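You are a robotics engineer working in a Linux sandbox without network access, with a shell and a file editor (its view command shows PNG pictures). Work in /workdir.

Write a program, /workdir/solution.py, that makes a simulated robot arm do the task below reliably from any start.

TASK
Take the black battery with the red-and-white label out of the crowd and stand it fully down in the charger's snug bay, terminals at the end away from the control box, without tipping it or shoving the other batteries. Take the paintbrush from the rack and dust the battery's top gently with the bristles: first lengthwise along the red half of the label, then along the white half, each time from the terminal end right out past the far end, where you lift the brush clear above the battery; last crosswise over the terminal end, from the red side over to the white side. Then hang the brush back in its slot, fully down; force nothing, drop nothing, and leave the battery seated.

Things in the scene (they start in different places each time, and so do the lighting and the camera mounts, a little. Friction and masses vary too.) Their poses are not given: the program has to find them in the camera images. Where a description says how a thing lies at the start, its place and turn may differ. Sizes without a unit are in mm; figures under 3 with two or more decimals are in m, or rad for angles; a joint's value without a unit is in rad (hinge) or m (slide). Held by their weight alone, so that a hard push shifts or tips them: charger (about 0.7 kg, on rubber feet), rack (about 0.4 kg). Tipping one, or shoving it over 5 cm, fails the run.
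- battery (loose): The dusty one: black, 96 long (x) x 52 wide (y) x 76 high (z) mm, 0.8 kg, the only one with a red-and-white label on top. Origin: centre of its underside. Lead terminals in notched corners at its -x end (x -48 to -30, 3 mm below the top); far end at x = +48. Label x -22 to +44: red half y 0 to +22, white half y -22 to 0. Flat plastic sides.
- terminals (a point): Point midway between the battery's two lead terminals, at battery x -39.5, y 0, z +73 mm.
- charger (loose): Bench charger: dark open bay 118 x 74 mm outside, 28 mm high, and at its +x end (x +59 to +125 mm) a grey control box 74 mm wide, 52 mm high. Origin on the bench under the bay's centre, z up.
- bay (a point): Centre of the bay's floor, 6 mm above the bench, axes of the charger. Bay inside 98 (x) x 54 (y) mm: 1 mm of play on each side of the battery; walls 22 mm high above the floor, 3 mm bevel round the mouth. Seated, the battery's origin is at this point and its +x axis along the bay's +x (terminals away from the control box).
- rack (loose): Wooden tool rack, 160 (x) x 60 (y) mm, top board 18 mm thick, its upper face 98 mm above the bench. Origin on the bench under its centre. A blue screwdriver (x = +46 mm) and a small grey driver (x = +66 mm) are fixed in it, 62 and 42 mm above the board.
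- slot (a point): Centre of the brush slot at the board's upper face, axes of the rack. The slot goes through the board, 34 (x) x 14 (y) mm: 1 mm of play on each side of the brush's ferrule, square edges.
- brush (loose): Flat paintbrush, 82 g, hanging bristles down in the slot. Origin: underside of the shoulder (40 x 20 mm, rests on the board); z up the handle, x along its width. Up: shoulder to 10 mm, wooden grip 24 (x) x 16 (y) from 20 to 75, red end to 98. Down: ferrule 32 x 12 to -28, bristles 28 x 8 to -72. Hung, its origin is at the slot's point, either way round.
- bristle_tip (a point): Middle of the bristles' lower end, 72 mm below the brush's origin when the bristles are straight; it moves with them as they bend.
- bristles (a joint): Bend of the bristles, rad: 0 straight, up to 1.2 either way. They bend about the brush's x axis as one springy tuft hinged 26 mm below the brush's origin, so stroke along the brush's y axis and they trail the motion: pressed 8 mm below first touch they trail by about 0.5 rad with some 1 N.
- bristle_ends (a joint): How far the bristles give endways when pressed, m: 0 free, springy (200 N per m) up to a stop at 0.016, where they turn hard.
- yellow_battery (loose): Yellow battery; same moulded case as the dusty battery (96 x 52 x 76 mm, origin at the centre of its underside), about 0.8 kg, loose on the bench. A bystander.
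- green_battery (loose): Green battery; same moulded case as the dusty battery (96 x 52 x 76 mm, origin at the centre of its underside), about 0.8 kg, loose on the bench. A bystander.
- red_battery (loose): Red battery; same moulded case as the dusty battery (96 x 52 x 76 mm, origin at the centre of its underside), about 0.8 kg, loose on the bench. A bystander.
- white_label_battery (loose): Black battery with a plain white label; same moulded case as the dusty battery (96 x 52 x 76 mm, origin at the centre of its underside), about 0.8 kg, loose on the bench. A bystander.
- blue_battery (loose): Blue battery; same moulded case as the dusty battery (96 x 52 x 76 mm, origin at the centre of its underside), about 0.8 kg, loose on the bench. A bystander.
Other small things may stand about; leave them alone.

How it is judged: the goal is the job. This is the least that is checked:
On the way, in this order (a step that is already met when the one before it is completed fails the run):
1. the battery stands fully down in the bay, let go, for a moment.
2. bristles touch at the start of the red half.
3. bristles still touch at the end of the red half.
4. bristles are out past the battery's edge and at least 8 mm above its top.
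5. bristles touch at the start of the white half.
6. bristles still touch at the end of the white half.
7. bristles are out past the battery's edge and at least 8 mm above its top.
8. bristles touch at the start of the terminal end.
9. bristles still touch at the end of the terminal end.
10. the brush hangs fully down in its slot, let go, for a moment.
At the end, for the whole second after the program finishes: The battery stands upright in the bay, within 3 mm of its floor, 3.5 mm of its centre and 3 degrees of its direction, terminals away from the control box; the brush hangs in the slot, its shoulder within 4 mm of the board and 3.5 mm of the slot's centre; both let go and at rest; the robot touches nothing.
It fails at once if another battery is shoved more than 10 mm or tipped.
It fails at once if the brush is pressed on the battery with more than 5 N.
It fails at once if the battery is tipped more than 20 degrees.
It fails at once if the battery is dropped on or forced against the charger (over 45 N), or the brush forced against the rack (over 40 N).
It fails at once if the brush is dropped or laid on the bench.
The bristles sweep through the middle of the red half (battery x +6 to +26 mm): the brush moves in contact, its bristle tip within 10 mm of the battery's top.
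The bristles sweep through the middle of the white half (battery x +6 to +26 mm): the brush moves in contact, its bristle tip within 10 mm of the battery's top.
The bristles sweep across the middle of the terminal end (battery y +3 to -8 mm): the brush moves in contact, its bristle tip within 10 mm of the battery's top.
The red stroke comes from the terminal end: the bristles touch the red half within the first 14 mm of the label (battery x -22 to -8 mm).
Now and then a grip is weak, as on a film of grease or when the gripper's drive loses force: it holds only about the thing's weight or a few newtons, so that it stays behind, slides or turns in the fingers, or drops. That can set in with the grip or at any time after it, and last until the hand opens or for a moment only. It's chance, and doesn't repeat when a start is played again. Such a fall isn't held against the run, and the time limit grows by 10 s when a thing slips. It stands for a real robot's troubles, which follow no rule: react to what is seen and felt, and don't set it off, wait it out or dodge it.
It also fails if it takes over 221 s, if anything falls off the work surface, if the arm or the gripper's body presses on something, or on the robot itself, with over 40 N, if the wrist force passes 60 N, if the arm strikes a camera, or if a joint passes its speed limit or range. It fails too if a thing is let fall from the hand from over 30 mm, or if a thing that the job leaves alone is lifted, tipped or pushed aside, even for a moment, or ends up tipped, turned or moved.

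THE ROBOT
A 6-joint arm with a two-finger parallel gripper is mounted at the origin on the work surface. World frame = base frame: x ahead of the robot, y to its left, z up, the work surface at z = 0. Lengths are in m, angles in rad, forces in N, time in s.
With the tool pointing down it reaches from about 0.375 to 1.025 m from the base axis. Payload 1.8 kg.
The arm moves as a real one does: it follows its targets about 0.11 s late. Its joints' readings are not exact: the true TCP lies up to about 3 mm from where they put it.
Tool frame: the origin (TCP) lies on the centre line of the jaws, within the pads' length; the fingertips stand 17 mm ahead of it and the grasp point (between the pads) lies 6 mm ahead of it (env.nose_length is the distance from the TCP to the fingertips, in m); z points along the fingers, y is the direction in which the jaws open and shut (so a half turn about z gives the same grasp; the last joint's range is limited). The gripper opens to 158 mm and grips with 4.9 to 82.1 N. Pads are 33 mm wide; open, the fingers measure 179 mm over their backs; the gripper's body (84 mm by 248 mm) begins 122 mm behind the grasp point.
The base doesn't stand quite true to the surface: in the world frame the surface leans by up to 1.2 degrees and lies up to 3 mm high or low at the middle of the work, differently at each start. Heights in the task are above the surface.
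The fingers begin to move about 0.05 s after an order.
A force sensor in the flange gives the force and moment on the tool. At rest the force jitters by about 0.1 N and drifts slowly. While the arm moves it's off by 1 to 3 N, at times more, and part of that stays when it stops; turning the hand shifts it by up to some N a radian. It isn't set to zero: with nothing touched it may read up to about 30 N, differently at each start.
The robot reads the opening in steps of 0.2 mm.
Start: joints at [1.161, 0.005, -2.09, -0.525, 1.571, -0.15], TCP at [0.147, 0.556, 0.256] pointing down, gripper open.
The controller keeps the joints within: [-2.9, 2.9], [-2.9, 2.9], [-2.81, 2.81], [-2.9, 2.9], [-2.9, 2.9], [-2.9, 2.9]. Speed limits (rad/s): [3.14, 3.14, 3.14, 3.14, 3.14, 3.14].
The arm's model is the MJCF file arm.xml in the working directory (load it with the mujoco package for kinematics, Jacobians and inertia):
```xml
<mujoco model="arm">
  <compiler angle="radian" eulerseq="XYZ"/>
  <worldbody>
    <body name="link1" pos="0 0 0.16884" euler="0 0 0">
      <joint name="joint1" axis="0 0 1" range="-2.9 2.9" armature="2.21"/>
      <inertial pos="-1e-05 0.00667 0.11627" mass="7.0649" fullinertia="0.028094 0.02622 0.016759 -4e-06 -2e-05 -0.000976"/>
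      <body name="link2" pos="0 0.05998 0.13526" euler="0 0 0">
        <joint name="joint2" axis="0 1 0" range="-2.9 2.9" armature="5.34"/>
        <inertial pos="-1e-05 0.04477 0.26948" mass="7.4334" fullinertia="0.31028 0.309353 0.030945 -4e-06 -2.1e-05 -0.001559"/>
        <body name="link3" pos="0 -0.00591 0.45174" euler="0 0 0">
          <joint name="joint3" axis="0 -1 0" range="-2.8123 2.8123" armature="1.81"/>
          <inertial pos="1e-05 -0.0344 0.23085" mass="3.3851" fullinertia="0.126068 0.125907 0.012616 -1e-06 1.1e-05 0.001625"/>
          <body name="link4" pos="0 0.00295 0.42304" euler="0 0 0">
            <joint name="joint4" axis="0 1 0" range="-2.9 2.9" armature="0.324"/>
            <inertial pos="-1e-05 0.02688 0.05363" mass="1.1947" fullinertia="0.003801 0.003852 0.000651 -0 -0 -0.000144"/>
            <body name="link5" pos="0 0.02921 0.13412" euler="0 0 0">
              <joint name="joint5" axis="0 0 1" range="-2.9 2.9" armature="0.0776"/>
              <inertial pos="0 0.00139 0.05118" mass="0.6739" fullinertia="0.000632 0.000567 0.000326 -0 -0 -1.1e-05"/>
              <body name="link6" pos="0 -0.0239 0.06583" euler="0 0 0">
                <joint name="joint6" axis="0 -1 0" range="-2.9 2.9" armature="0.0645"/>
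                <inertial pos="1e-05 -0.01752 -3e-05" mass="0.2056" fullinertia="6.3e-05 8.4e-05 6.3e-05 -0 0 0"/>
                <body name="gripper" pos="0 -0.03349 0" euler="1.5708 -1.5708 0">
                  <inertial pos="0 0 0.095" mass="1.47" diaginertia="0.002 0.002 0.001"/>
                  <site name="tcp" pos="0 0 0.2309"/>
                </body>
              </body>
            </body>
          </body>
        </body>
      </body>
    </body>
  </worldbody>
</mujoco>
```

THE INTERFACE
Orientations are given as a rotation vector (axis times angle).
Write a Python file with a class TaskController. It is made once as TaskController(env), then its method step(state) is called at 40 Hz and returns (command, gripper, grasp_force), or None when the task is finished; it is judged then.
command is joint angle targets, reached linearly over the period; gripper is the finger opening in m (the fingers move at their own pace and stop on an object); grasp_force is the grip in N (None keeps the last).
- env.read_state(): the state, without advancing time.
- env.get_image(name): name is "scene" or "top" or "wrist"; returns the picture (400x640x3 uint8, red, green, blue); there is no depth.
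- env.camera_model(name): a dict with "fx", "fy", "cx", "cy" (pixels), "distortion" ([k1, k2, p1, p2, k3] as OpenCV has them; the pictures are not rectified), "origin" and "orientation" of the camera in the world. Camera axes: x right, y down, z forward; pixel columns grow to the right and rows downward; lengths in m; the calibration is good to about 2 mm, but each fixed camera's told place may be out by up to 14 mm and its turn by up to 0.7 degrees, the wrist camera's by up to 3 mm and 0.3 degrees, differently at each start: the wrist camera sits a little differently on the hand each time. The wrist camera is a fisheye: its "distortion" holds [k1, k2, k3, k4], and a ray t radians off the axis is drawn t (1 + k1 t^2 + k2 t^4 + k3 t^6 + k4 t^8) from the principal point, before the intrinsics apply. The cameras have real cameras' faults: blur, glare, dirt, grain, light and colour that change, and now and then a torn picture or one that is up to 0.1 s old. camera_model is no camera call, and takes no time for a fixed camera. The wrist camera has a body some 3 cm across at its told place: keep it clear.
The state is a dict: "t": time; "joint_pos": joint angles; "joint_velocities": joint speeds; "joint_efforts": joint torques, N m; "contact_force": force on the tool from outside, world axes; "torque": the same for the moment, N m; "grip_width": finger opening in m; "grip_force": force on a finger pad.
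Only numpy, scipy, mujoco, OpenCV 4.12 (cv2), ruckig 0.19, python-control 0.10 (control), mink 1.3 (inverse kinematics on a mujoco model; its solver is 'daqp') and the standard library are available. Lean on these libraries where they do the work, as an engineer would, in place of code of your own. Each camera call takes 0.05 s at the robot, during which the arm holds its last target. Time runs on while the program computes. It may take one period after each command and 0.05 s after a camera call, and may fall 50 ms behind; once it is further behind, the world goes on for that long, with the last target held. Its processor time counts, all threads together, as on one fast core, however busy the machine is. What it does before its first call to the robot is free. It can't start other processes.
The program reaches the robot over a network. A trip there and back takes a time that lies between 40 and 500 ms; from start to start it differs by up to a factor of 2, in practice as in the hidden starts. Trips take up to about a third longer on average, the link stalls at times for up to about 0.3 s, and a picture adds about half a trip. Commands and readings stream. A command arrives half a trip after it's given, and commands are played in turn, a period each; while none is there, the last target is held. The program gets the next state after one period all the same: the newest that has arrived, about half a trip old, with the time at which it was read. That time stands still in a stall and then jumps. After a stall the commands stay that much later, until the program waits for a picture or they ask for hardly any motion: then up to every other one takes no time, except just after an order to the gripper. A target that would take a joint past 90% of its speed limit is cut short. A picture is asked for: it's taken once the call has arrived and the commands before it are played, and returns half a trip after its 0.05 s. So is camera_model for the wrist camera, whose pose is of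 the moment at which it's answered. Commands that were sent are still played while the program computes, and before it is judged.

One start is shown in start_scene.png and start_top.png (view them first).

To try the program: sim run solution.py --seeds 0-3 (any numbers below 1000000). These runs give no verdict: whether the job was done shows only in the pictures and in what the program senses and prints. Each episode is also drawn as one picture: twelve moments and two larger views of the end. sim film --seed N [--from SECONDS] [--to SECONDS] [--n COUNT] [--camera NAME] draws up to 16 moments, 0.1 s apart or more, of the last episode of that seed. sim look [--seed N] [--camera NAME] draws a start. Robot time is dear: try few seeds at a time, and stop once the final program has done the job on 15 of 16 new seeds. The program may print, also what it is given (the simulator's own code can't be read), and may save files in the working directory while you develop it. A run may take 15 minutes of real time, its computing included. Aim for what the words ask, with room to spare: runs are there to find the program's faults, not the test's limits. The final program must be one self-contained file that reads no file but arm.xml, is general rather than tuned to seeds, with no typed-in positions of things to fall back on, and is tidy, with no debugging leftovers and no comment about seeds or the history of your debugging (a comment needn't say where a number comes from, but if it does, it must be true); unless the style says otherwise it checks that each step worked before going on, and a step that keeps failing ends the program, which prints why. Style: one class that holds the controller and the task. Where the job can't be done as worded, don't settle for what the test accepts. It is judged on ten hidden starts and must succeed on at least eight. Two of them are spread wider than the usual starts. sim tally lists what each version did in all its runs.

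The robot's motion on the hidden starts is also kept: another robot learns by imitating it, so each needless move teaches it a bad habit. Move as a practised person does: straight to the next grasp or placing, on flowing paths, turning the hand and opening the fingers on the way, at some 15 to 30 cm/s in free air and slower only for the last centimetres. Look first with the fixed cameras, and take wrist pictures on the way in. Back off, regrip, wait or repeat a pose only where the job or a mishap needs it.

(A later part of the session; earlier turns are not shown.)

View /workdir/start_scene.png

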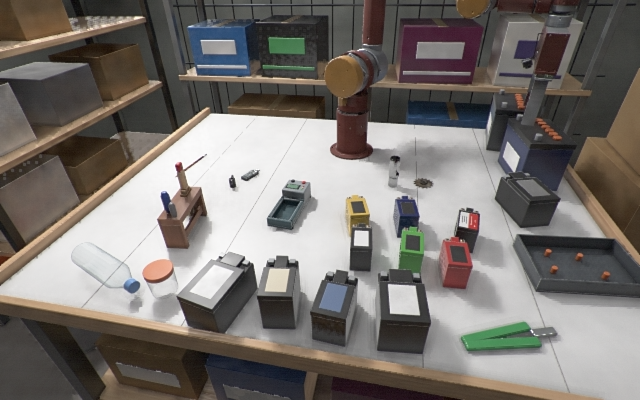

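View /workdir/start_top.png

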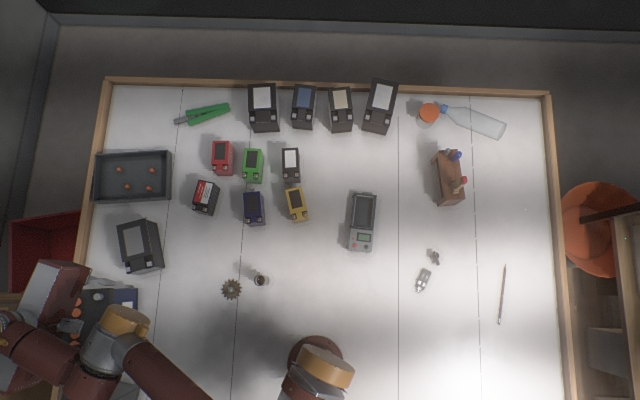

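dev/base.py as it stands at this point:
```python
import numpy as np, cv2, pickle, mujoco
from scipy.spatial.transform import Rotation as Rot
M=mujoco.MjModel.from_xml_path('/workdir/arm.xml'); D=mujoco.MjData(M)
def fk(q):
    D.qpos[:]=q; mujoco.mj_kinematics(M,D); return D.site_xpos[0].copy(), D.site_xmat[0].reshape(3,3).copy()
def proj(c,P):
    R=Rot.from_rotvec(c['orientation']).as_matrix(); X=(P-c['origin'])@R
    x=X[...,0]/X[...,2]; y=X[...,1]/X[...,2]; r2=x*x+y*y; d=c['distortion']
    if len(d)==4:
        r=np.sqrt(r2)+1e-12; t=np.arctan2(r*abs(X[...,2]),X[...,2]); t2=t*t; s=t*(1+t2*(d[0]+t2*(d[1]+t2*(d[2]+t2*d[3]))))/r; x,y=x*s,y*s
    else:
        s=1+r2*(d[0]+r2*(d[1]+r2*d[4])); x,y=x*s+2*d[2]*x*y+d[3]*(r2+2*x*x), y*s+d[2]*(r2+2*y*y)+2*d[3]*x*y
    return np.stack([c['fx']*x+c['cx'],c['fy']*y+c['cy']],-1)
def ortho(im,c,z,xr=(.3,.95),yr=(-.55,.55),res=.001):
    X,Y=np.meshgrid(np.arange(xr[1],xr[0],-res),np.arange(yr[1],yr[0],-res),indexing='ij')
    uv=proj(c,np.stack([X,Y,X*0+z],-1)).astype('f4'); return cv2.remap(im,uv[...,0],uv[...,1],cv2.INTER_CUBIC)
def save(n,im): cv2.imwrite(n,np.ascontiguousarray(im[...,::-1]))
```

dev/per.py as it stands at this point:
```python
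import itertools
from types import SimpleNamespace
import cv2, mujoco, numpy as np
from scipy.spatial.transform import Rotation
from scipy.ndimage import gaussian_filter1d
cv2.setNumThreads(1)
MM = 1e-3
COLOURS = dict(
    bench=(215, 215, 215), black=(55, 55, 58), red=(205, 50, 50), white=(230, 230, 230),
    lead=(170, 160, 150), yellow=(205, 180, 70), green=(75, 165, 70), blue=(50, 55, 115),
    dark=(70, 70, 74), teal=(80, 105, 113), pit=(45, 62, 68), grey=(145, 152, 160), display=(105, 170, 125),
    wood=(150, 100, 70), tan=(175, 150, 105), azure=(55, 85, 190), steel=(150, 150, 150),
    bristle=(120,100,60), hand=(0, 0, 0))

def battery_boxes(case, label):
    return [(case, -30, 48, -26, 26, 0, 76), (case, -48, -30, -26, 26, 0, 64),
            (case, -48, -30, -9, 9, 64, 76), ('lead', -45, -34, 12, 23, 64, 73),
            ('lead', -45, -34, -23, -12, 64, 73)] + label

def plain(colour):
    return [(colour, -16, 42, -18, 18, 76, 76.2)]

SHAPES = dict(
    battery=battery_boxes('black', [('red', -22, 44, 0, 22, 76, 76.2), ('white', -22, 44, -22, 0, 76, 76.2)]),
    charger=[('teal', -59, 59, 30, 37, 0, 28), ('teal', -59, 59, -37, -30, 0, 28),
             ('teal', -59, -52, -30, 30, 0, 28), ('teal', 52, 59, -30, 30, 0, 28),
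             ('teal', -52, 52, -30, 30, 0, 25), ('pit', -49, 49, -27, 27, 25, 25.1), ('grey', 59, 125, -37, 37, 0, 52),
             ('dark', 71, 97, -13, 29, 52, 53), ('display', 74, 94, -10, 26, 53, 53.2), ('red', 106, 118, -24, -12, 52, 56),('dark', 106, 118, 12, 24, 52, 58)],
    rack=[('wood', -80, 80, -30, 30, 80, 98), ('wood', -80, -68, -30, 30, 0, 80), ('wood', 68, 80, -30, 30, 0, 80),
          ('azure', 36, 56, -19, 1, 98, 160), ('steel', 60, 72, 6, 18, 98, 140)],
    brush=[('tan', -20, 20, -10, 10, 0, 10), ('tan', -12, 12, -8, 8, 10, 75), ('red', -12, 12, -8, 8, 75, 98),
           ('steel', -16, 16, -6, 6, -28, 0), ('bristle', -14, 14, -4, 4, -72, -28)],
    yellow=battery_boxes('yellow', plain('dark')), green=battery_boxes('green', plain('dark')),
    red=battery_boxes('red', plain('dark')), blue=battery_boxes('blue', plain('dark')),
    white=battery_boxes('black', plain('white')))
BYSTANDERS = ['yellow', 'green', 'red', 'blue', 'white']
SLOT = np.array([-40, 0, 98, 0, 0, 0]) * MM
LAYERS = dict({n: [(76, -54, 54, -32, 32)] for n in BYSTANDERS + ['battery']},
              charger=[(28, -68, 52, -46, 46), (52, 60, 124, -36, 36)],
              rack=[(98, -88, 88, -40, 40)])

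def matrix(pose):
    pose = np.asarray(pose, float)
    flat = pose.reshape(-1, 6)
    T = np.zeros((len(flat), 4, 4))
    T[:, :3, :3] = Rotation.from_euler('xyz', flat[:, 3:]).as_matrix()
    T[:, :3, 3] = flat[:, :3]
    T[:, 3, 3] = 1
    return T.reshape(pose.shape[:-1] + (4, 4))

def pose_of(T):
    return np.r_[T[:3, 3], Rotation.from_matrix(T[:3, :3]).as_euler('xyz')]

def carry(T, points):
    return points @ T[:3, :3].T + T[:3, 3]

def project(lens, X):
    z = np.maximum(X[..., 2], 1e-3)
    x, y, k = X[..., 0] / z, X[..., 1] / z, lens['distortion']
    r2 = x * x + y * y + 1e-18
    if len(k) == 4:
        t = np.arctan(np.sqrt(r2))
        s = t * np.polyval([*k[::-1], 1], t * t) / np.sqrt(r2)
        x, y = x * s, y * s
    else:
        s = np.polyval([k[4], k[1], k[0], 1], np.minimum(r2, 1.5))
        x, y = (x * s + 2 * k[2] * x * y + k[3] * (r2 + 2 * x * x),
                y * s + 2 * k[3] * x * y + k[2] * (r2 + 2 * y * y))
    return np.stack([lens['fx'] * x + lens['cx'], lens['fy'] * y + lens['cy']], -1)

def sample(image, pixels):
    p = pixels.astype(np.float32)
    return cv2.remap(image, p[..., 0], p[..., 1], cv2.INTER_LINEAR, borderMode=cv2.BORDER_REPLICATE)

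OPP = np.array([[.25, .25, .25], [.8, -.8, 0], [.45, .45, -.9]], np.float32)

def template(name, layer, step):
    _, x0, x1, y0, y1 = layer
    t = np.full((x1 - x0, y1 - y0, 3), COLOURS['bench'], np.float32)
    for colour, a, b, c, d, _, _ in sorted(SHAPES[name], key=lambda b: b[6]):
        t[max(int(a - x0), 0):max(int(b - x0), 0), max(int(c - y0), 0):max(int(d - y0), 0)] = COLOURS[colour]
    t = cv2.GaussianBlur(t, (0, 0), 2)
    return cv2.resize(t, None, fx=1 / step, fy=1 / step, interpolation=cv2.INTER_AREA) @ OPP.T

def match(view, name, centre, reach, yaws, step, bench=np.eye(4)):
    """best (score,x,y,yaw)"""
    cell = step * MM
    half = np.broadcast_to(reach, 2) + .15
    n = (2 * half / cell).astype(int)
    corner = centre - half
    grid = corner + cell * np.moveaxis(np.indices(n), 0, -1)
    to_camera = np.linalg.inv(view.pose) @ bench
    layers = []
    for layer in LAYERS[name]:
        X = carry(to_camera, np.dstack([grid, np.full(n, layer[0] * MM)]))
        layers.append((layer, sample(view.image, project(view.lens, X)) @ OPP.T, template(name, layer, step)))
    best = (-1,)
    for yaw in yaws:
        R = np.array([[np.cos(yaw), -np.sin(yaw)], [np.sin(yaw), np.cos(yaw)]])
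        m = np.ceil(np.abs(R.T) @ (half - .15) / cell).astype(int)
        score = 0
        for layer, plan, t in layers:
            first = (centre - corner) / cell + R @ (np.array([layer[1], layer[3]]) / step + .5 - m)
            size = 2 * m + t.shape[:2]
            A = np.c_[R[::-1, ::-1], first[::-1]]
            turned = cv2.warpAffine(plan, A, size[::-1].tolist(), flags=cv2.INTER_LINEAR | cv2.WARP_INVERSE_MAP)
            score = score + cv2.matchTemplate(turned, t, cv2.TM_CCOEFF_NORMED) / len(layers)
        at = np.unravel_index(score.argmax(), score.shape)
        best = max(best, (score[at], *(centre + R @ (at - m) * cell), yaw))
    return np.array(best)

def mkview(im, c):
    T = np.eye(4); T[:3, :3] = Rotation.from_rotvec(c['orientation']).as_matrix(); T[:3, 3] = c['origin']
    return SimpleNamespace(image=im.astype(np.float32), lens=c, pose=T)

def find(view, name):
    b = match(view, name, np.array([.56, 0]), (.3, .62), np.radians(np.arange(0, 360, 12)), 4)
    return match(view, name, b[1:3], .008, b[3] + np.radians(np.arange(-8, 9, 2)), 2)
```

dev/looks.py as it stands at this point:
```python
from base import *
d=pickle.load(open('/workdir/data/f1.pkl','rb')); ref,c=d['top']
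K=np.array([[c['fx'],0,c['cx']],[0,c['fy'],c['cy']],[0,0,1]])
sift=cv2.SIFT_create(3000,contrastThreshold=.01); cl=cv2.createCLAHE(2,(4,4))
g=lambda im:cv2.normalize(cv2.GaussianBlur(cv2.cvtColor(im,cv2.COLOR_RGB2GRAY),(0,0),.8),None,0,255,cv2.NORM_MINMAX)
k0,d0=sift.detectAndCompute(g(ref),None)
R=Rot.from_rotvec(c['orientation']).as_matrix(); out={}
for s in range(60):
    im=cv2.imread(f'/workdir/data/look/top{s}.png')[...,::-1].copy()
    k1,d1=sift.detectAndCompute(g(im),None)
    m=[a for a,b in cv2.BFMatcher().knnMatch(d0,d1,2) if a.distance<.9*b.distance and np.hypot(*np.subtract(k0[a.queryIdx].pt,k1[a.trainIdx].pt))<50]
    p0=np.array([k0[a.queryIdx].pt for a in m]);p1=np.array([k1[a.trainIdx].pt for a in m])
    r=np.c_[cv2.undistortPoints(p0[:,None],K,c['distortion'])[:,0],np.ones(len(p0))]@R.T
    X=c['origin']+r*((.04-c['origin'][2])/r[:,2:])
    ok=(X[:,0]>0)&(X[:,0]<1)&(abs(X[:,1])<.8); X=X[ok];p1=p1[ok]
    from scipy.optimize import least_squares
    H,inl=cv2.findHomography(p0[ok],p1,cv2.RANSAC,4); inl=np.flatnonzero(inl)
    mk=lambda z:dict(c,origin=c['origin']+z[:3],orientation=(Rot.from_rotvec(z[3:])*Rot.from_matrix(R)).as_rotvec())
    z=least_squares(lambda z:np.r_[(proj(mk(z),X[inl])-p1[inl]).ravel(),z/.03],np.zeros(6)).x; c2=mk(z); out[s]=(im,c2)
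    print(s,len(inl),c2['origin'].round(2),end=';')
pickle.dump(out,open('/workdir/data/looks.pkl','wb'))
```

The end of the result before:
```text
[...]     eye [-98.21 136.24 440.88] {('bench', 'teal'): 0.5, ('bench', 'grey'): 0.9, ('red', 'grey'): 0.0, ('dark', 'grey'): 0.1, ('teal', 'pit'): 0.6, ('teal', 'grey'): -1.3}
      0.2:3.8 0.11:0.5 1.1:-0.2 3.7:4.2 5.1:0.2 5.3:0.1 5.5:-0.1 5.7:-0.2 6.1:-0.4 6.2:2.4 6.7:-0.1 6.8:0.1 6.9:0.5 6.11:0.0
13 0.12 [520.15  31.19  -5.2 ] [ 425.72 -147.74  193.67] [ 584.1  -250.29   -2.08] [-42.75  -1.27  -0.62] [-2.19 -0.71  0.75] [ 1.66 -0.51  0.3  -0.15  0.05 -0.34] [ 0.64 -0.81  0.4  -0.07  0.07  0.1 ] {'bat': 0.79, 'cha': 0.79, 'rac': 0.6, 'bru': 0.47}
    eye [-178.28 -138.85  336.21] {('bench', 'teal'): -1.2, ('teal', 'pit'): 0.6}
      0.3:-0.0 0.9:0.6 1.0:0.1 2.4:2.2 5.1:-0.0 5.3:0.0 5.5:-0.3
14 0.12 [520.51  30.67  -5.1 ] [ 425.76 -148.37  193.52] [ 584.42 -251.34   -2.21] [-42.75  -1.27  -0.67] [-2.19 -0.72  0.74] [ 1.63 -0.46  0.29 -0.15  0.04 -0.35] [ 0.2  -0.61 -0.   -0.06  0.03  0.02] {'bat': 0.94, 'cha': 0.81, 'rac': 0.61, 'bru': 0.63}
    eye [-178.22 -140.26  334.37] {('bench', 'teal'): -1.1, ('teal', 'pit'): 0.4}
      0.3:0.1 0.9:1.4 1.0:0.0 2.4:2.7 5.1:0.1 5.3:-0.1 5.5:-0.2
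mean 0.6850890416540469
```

```bash
cd /workdir; python - <<'E'
s=open('dev/per.py').read()
i=s.index("LAYERS ="); j=s.index("def matrix")
s=s[:i]+"""ALL=slice(0,3)
LAYERS = dict({n: [(76, -54, 54, -30, 30, ALL)] for n in BYSTANDERS + ['battery']},
              charger=[(28, -68, 52, -48, 48, ALL), (52, 56, 128, -36, 36, ALL)],
              rack=[(98, -84, 84, -42, 42, ALL), (148, 22, 70, -33, 15, slice(2,3)), (188, -66, -18, -24, 24, slice(1,2))])
"""+s[j:]
i=s.index("def template"); j=s.index("def mkview")
s=s[:i]+'''import functools
@functools.cache
def templates(name, step):
    boxes = SHAPES[name] + ([('red',-54,-30,-8,8,173,196)] if name=='rack' else [])
    out=[]
    for z, x0, x1, y0, y1, ch in LAYERS[name]:
        t = np.full((x1 - x0, y1 - y0, 3), COLOURS['bench'], np.float32)
        for colour, a, b, c, d, low, high in sorted(boxes, key=lambda b: b[6]):
            if low <= z + 2 and high >= z - 12:
                t[max(a - x0, 0):max(b - x0, 0), max(c - y0, 0):max(d - y0, 0)] = COLOURS[colour]
        t = cv2.GaussianBlur(t, (0, 0), 1+step/4)
        out.append(cv2.resize(t, None, fx=1 / step, fy=1 / step, interpolation=cv2.INTER_AREA) @ OPP[ch].T)
    return out

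def match(view, name, centre, reach, yaws, step, count=1, bench=np.eye(4)):
    cell = step * MM
    reach = np.broadcast_to(reach, 2)
    half = reach + 1.2*MM*np.abs([l[1:5] for l in LAYERS[name]]).max()
    n = (2 * half / cell).astype(int)
    corner = centre - half
    grid = corner + cell * np.moveaxis(np.indices(n), 0, -1)
    to_camera = np.linalg.inv(view.pose) @ bench
    image = view.image if step<5 else cv2.GaussianBlur(view.image,(0,0),1)
    plans = [sample(image, project(view.lens, carry(to_camera, np.dstack([grid, np.full(n, layer[0] * MM)])))) @ OPP[layer[5]].T for layer in LAYERS[name]]
    found = []
    for yaw in yaws:
        R = np.array([[np.cos(yaw), -np.sin(yaw)], [np.sin(yaw), np.cos(yaw)]])
        m = np.ceil(np.abs(R.T) @ reach / cell).astype(int)
        score = 0
        for layer, plan, t in zip(LAYERS[name],plans,templates(name,step)):
            first = (centre - corner) / cell + R @ (np.array([layer[1], layer[3]]) / step + .5 - m)
            size = 2 * m + t.shape[:2]
            A = np.c_[R[::-1, ::-1], first[::-1]]
            turned = cv2.warpAffine(plan, A, size[::-1].tolist(), flags=cv2.INTER_LINEAR | cv2.WARP_INVERSE_MAP)
            score = score + cv2.matchTemplate(turned, t, cv2.TM_CCOEFF_NORMED) / len(plans)
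        for _ in range(count):
            at = np.array(np.unravel_index(score.argmax(), score.shape))
            found.append((score[tuple(at)], *(centre + R @ (at - m) * cell), yaw))
            cv2.circle(score,at[::-1].tolist(),40//step,-1,-1)
    found=np.array(sorted(found,reverse=True)); best=[]
    while len(found) and len(best)<count:
        best.append(found[0]); found=found[np.linalg.norm(found[:,1:3]-found[0,1:3],axis=1)>.03]
    return best if count>1 else best[0]

'''+s[j:]
i=s.index("def find")
s=s[:i]+'''def find(view, name):
    c = match(view, name, np.array([.52, 0]), (.26, .6), np.radians(np.arange(0, 360, 20)), 8, 5)
    c = [match(view, name, b[1:3], .012, b[3] + np.radians(np.r_[-12:13:6,168:193:6]), 3) for b in c]
    c.sort(key=lambda b:-b[0]); b=c[0]
    return np.r_[match(view, name, b[1:3], .004, b[3] + np.radians(np.arange(-4, 5, 2)), 2),b[0]-c[1][0]]
'''
s=s.replace("yellow=(205, 180, 70), green=(75, 165, 70), blue=(50, 55, 115)","yellow=(205, 180, 80), green=(85, 165, 80), blue=(60, 62, 120), brick=(175, 65, 70)").replace("battery_boxes('red'","battery_boxes('brick'").replace("dark=(70, 70, 74)","dark=(80, 80, 84)")
s=s.replace("[.25, .25, .25]","[.2, .2, .2]").replace("[.8, -.8, 0], [.45, .45, -.9]","[1, -1, 0], [.55, .55, -1.1]")
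open('dev/per.py','w').write(s)
E
cat > dev/b.py <<'E'
from base import *; from per import *; import time
L=pickle.load(open('/workdir/data/looks.pkl','rb')); res={}
for s in range(60):
    v=mkview(*L[s]); t=time.process_time()
    r={n:find(v,n) for n in LAYERS}; res[s]=r
    print(s,round(time.process_time()-t,2),*[f'{n[:3]} {b[0]:.2f} {b[4]:.2f} {b[1]:.2f} {b[2]:.2f} {(np.degrees(b[3])+90)%360-90:.0f}|' for n,b in r.items() if b[4]<.12 or abs(np.sin(b[3]))>.55 or (np.cos(b[3])<0)!=(n=='charger')])
pickle.dump(res,open('/workdir/data/lookres2.pkl','wb'))
for n in LAYERS: a=np.array([r[n] for r in res.values()]); print(n,a.min(0).round(2),np.median(a,0).round(2),a.max(0).round(2))
E
python dev/b.py
```

```text
0 1.05
1 1.07
2 1.08 blu 0.60 0.10 0.40 0.39 8|
3 1.09 blu 0.54 0.03 0.50 -0.11 92|
4 1.03
5 1.05 bat 0.91 0.12 0.49 0.20 -8| cha 0.74 0.11 0.54 0.04 174|
6 1.11
7 1.1 cha 0.75 0.10 0.61 -0.15 172|
8 1.1 bat 0.90 0.10 0.57 0.30 4| cha 0.70 0.03 0.47 -0.01 190|
9 1.09 bat 0.90 0.12 0.46 0.19 4|
10 1.1
11 1.04 cha 0.73 0.01 0.49 -0.15 168|
12 1.05 cha 0.74 0.04 0.41 -0.10 172|
13 1.1 bat 0.87 0.07 0.60 0.39 0| cha 0.76 0.11 0.51 -0.06 172|
14 1.07 cha 0.75 0.04 0.43 0.01 190|
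15 1.17
16 0.99
17 1.04
18 1.06 bat 0.92 0.10 0.64 0.17 4| cha 0.77 0.10 0.54 -0.08 168|
19 1.04 cha 0.74 0.11 0.53 -0.05 168|
20 1.05
21 1.05 bat 0.90 0.12 0.33 0.31 -4|
22 1.09 blu 0.52 0.01 0.72 -0.14 258|
23 1.06
24 1.01 red 0.54 0.08 0.62 0.26 6|
25 0.93 bat 0.87 0.06 0.62 0.24 -2|
26 0.95
27 0.92
28 0.96 blu 0.48 0.01 0.45 0.00 76| cha 0.78 0.06 0.43 0.01 166|
29 0.96 red 0.56 0.04 0.59 0.37 -12| bat 0.88 0.11 0.46 0.27 10|
30 0.95 rac 0.66 0.11 0.51 -0.39 -12|
31 0.9
32 0.94 bat 0.80 0.03 0.38 0.31 -4|
33 0.98
34 0.94
35 1.0
36 1.05
37 1.1 cha 0.79 0.08 0.40 -0.10 186|
38 1.04
39 1.07
40 1.03 bat 0.91 0.10 0.47 0.03 -6|
41 1.03 cha 0.78 0.01 0.60 -0.14 190|
42 1.03 bat 0.89 0.12 0.40 0.40 2|
43 1.07
44 1.08 gre 0.57 0.10 0.59 0.39 2|
45 1.09 bat 0.92 0.12 0.52 -0.00 -10|
46 1.22
47 1.09 gre 0.54 0.07 0.61 0.21 -16|
48 1.08
49 1.16 bat 0.83 0.08 0.61 0.24 -12|
50 1.17
51 1.18 cha 0.77 0.07 0.49 -0.04 172|
52 1.13 cha 0.75 0.09 0.51 -0.08 166|
53 1.15 rac 0.62 0.08 0.56 -0.33 4|
54 1.15
55 1.09
56 1.13
57 1.1
58 1.11
59 1.12
yellow [ 0.71  0.32 -0.   -0.17  0.16] [0.79 0.56 0.21 0.12 0.22] [0.85 0.66 0.4  6.11 0.29]
green [ 0.54  0.4   0.07 -0.17  0.07] [0.78 0.52 0.24 0.1  0.36] [0.85 0.65 0.45 6.11 0.45]
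red [ 0.54  0.29  0.07 -0.17  0.04] [0.81 0.47 0.24 0.14 0.27] [0.87 0.65 0.44 6.11 0.36]
blue [ 0.48  0.37 -0.14 -0.17  0.01] [0.78 0.52 0.19 0.16 0.25] [0.9  0.72 0.4  7.89 0.35]
white [ 0.73  0.31  0.07 -0.24  0.15] [0.85 0.47 0.24 0.12 0.29] [0.93 0.64 0.44 6.07 0.35]
battery [ 0.79  0.32 -0.   -0.17  0.03] [0.9  0.52 0.24 0.03 0.16] [0.95 0.64 0.45 6.18 0.3 ]
charger [ 0.62  0.38 -0.18  2.9   0.01] [ 0.76  0.49 -0.08  3.07  0.21] [0.83 0.64 0.05 3.39 0.34]
rack [ 0.62  0.38 -0.45 -0.17  0.08] [ 0.71  0.49 -0.32  0.14  0.21] [ 0.77  0.62 -0.18  6.11  0.28]
```

```bash
cd /workdir; cat > dev/c.py <<'E'
from base import *; from per import *
L=pickle.load(open('/workdir/data/looks.pkl','rb')); res=pickle.load(open('/workdir/data/lookres2.pkl','rb'))
def al(s,n,z,b=None):
    v=mkview(*L[s]); b=res[s][n] if b is None else b; X,Y=np.meshgrid(np.arange(-90,140,.5),np.arange(55,-55,-.5))
    return sample(v.image,project(v.lens,carry(np.linalg.inv(v.pose)@matrix([b[1],b[2],0,0,0,b[3]]),np.stack([X,Y,X*0+z],-1)*MM)))
o=[np.median([al(s,n,z) for s in range(60)],0) for n,z in [('charger',28),('charger',52),('battery',76),('rack',98),('rack',148),('rack',188),('blue',76),('red',76),('green',76)]]
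for s in (11,41,8):
    v=mkview(*L[s]);name='charger'
    c = match(v, name, np.array([.52, 0]), (.26, .6), np.radians(np.arange(0, 360, 20)), 8, 5)
    c = sorted([match(v, name, b[1:3], .012, b[3] + np.radians(np.r_[-12:13:6,168:193:6]), 3) for b in c],key=lambda b:-b[0]); o.append(al(s,name,52,c[1]))
o+=[al(3,'blue',76),al(32,'battery',76),al(29,'red',76)]
save('/workdir/m.png',np.vstack([np.hstack(o[i:i+3]) for i in range(0,15,3)]).astype('u1'))
print(o[0][110,180],o[0][110-64,180],o[1][110,380],o[1][90,345],o[6][110,110],o[6][110,200],o[3][110,180],o[0][5,5])
# grasp options
def rect(x,y,a,x0,x1,y0,y1):
    R=np.array([[np.cos(a),-np.sin(a)],[np.sin(a),np.cos(a)]]); t=np.linspace(0,1,40)[:,None]; c=np.array([[x0,y0],[x1,y0],[x1,y1],[x0,y1],[x0,y0]])*MM
    return np.vstack([c[i]*(1-t)+c[i+1]*t for i in range(4)])@R.T+[x,y]
from scipy.spatial.distance import cdist
w=lambda a:(a+np.pi)%(2*np.pi)-np.pi
for s,r in res.items():
    b=r['battery'][1:4];c=r['charger'][1:4]; q1=lambda p:np.arctan2(p[1],p[0])-np.arcsin(.0623/np.hypot(p[0],p[1]))
    O=np.vstack([rect(*r[n][1:4],-48,48,-26,26) for n in BYSTANDERS]+[rect(*c,59,125,-37,37)])
    side=cdist(np.vstack([rect(*b,-18,18,25,26),rect(*b,-18,18,-26,-25)]),O).min()*1e3; end=cdist(np.vstack([rect(*b,47,48,-18,18),rect(*b,-48,-47,-18,18)]),O).min()*1e3
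    A=abs(w(c[2]-q1(c)))<2.87; B=abs(w(b[2]+np.pi-q1(b)))<2.87
    rk=r['rack'][1:4]; br=rect(*rk,-54,-30,-8,8); body=cdist(br,rect(*c,-42,42,-124,124)).min()*1e3
    print(s,'A'*int(A)+'B'*int(B) or '--',int(side),int(end),'b',b[:2].round(2),'body',int(body),'brush-bay',int(cdist(br,[c[:2]]).min()*1e3),'rack-ch',int(1e3*cdist(rect(*rk,-80,80,-30,30),rect(*c,-59,125,-37,37)).min()))
E
python dev/c.py
```

View /workdir/m.png

```text
[64.072266 74.57422  77.484375] [70.768555 77.18457  78.94629 ] [112.853516 117.14844  115.353516] [ 85.890625 111.91797   90.99072 ] [61.57617  60.902344 85.73535 ] [66.33057  64.43506  62.328125] [117.57129  85.16016  65.53125] [159.33545 156.62207 152.56055]
0 B 87 71 b [0.55 0.45] body 64 brush-bay 195 rack-ch 118
1 A 27 44 b [0.51 0.05] body 28 brush-bay 133 rack-ch 45
2 -- 42 31 b [0.54 0.13] body 316 brush-bay 440 rack-ch 380
3 AB 70 40 b [0.55 0.24] body 85 brush-bay 208 rack-ch 113
4 B 39 45 b [0.57 0.32] body 164 brush-bay 294 rack-ch 205
5 B 81 57 b [0.49 0.2 ] body 214 brush-bay 343 rack-ch 271
6 B 53 41 b [0.52 0.3 ] body 165 brush-bay 243 rack-ch 72
7 B 84 52 b [0.56 0.38] body 219 brush-bay 336 rack-ch 167
8 AB 33 35 b [0.57 0.3 ] body 143 brush-bay 274 rack-ch 191
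9 A 39 33 b [0.46 0.19] body 135 brush-bay 262 rack-ch 199
10 -- 57 56 b [0.46 0.09] body 272 brush-bay 401 rack-ch 266
11 -- 85 89 b [0.63 0.08] body 1 brush-bay 105 rack-ch 40
12 B 31 37 b [0.6  0.36] body 144 brush-bay 259 rack-ch 161
13 B 96 66 b [0.6  0.39] body 109 brush-bay 237 rack-ch 170
14 AB 39 58 b [0.38 0.27] body 92 brush-bay 219 rack-ch 155
15 -- 28 35 b [0.56 0.19] body 284 brush-bay 414 rack-ch 346
16 AB 64 35 b [0.46 0.42] body 115 brush-bay 239 rack-ch 159
17 -- 79 49 b [0.52 0.08] body 112 brush-bay 225 rack-ch 104
18 -- 56 61 b [0.64 0.17] body 174 brush-bay 298 rack-ch 216
19 B 81 79 b [0.32 0.35] body 217 brush-bay 341 rack-ch 262
20 B 120 118 b [0.38 0.43] body 111 brush-bay 224 rack-ch 92
21 B 62 55 b [0.33 0.31] body 102 brush-bay 212 rack-ch 115
22 AB 110 120 b [0.35 0.42] body 60 brush-bay 170 rack-ch 81
23 -- 33 38 b [0.49 0.18] body 0 brush-bay 118 rack-ch 52
24 AB 128 101 b [0.36 0.33] body 28 brush-bay 158 rack-ch 84
25 AB 71 63 b [0.62 0.24] body 113 brush-bay 237 rack-ch 166
26 B 58 47 b [0.5  0.41] body 172 brush-bay 296 rack-ch 231
27 -- 37 42 b [0.52 0.03] body 0 brush-bay 120 rack-ch 56
28 B 59 31 b [0.52 0.32] body 200 brush-bay 331 rack-ch 247
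29 -- 51 58 b [0.46 0.27] body 59 brush-bay 175 rack-ch 88
30 -- 57 30 b [0.56 0.1 ] body 265 brush-bay 390 rack-ch 325
31 AB 44 61 b [0.39 0.32] body 32 brush-bay 161 rack-ch 93
32 B 48 61 b [0.38 0.31] body 218 brush-bay 348 rack-ch 237
33 AB 57 31 b [0.47 0.39] body 0 brush-bay 109 rack-ch 42
34 A 53 30 b [0.5  0.24] body 114 brush-bay 241 rack-ch 176
35 B 71 46 b [0.46 0.26] body 330 brush-bay 460 rack-ch 370
36 AB 59 51 b [0.46 0.28] body 85 brush-bay 209 rack-ch 131
37 AB 81 52 b [0.55 0.42] body 9 brush-bay 137 rack-ch 68
38 A 142 121 b [0.63 0.01] body 108 brush-bay 237 rack-ch 168
39 B 58 48 b [0.54 0.14] body 0 brush-bay 128 rack-ch 61
40 -- 35 39 b [0.47 0.03] body 101 brush-bay 227 rack-ch 128
41 AB 68 34 b [0.55 0.21] body 147 brush-bay 249 rack-ch 119
42 B 109 83 b [0.4 0.4] body 325 brush-bay 451 rack-ch 322
43 A 72 51 b [0.52 0.06] body 226 brush-bay 357 rack-ch 262
44 AB 26 36 b [0.54 0.21] body 85 brush-bay 215 rack-ch 142
45 A 74 64 b [ 0.52 -0.  ] body 59 brush-bay 183 rack-ch 121
46 AB 31 41 b [0.56 0.35] body 72 brush-bay 201 rack-ch 118
47 B 61 41 b [0.55 0.43] body 137 brush-bay 268 rack-ch 155
48 A 64 36 b [0.46 0.11] body 71 brush-bay 196 rack-ch 133
49 B 56 42 b [0.61 0.24] body 306 brush-bay 431 rack-ch 357
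50 A 67 47 b [0.56 0.23] body 141 brush-bay 266 rack-ch 200
51 -- 33 38 b [0.58 0.15] body 134 brush-bay 264 rack-ch 192
52 B 36 32 b [0.42 0.27] body 125 brush-bay 249 rack-ch 189
53 A 31 37 b [0.5  0.15] body 66 brush-bay 195 rack-ch 127
54 A 46 53 b [0.49 0.03] body 123 brush-bay 218 rack-ch 91
55 -- 56 65 b [0.51 0.13] body 35 brush-bay 165 rack-ch 89
56 A 59 27 b [0.53 0.12] body 126 brush-bay 256 rack-ch 183
57 AB 38 45 b [0.62 0.25] body 158 brush-bay 282 rack-ch 210
58 B 43 27 b [0.46 0.22] body 146 brush-bay 271 rack-ch 210
59 -- 47 55 b [0.5  0.01] body 126 brush-bay 233 rack-ch 77
```

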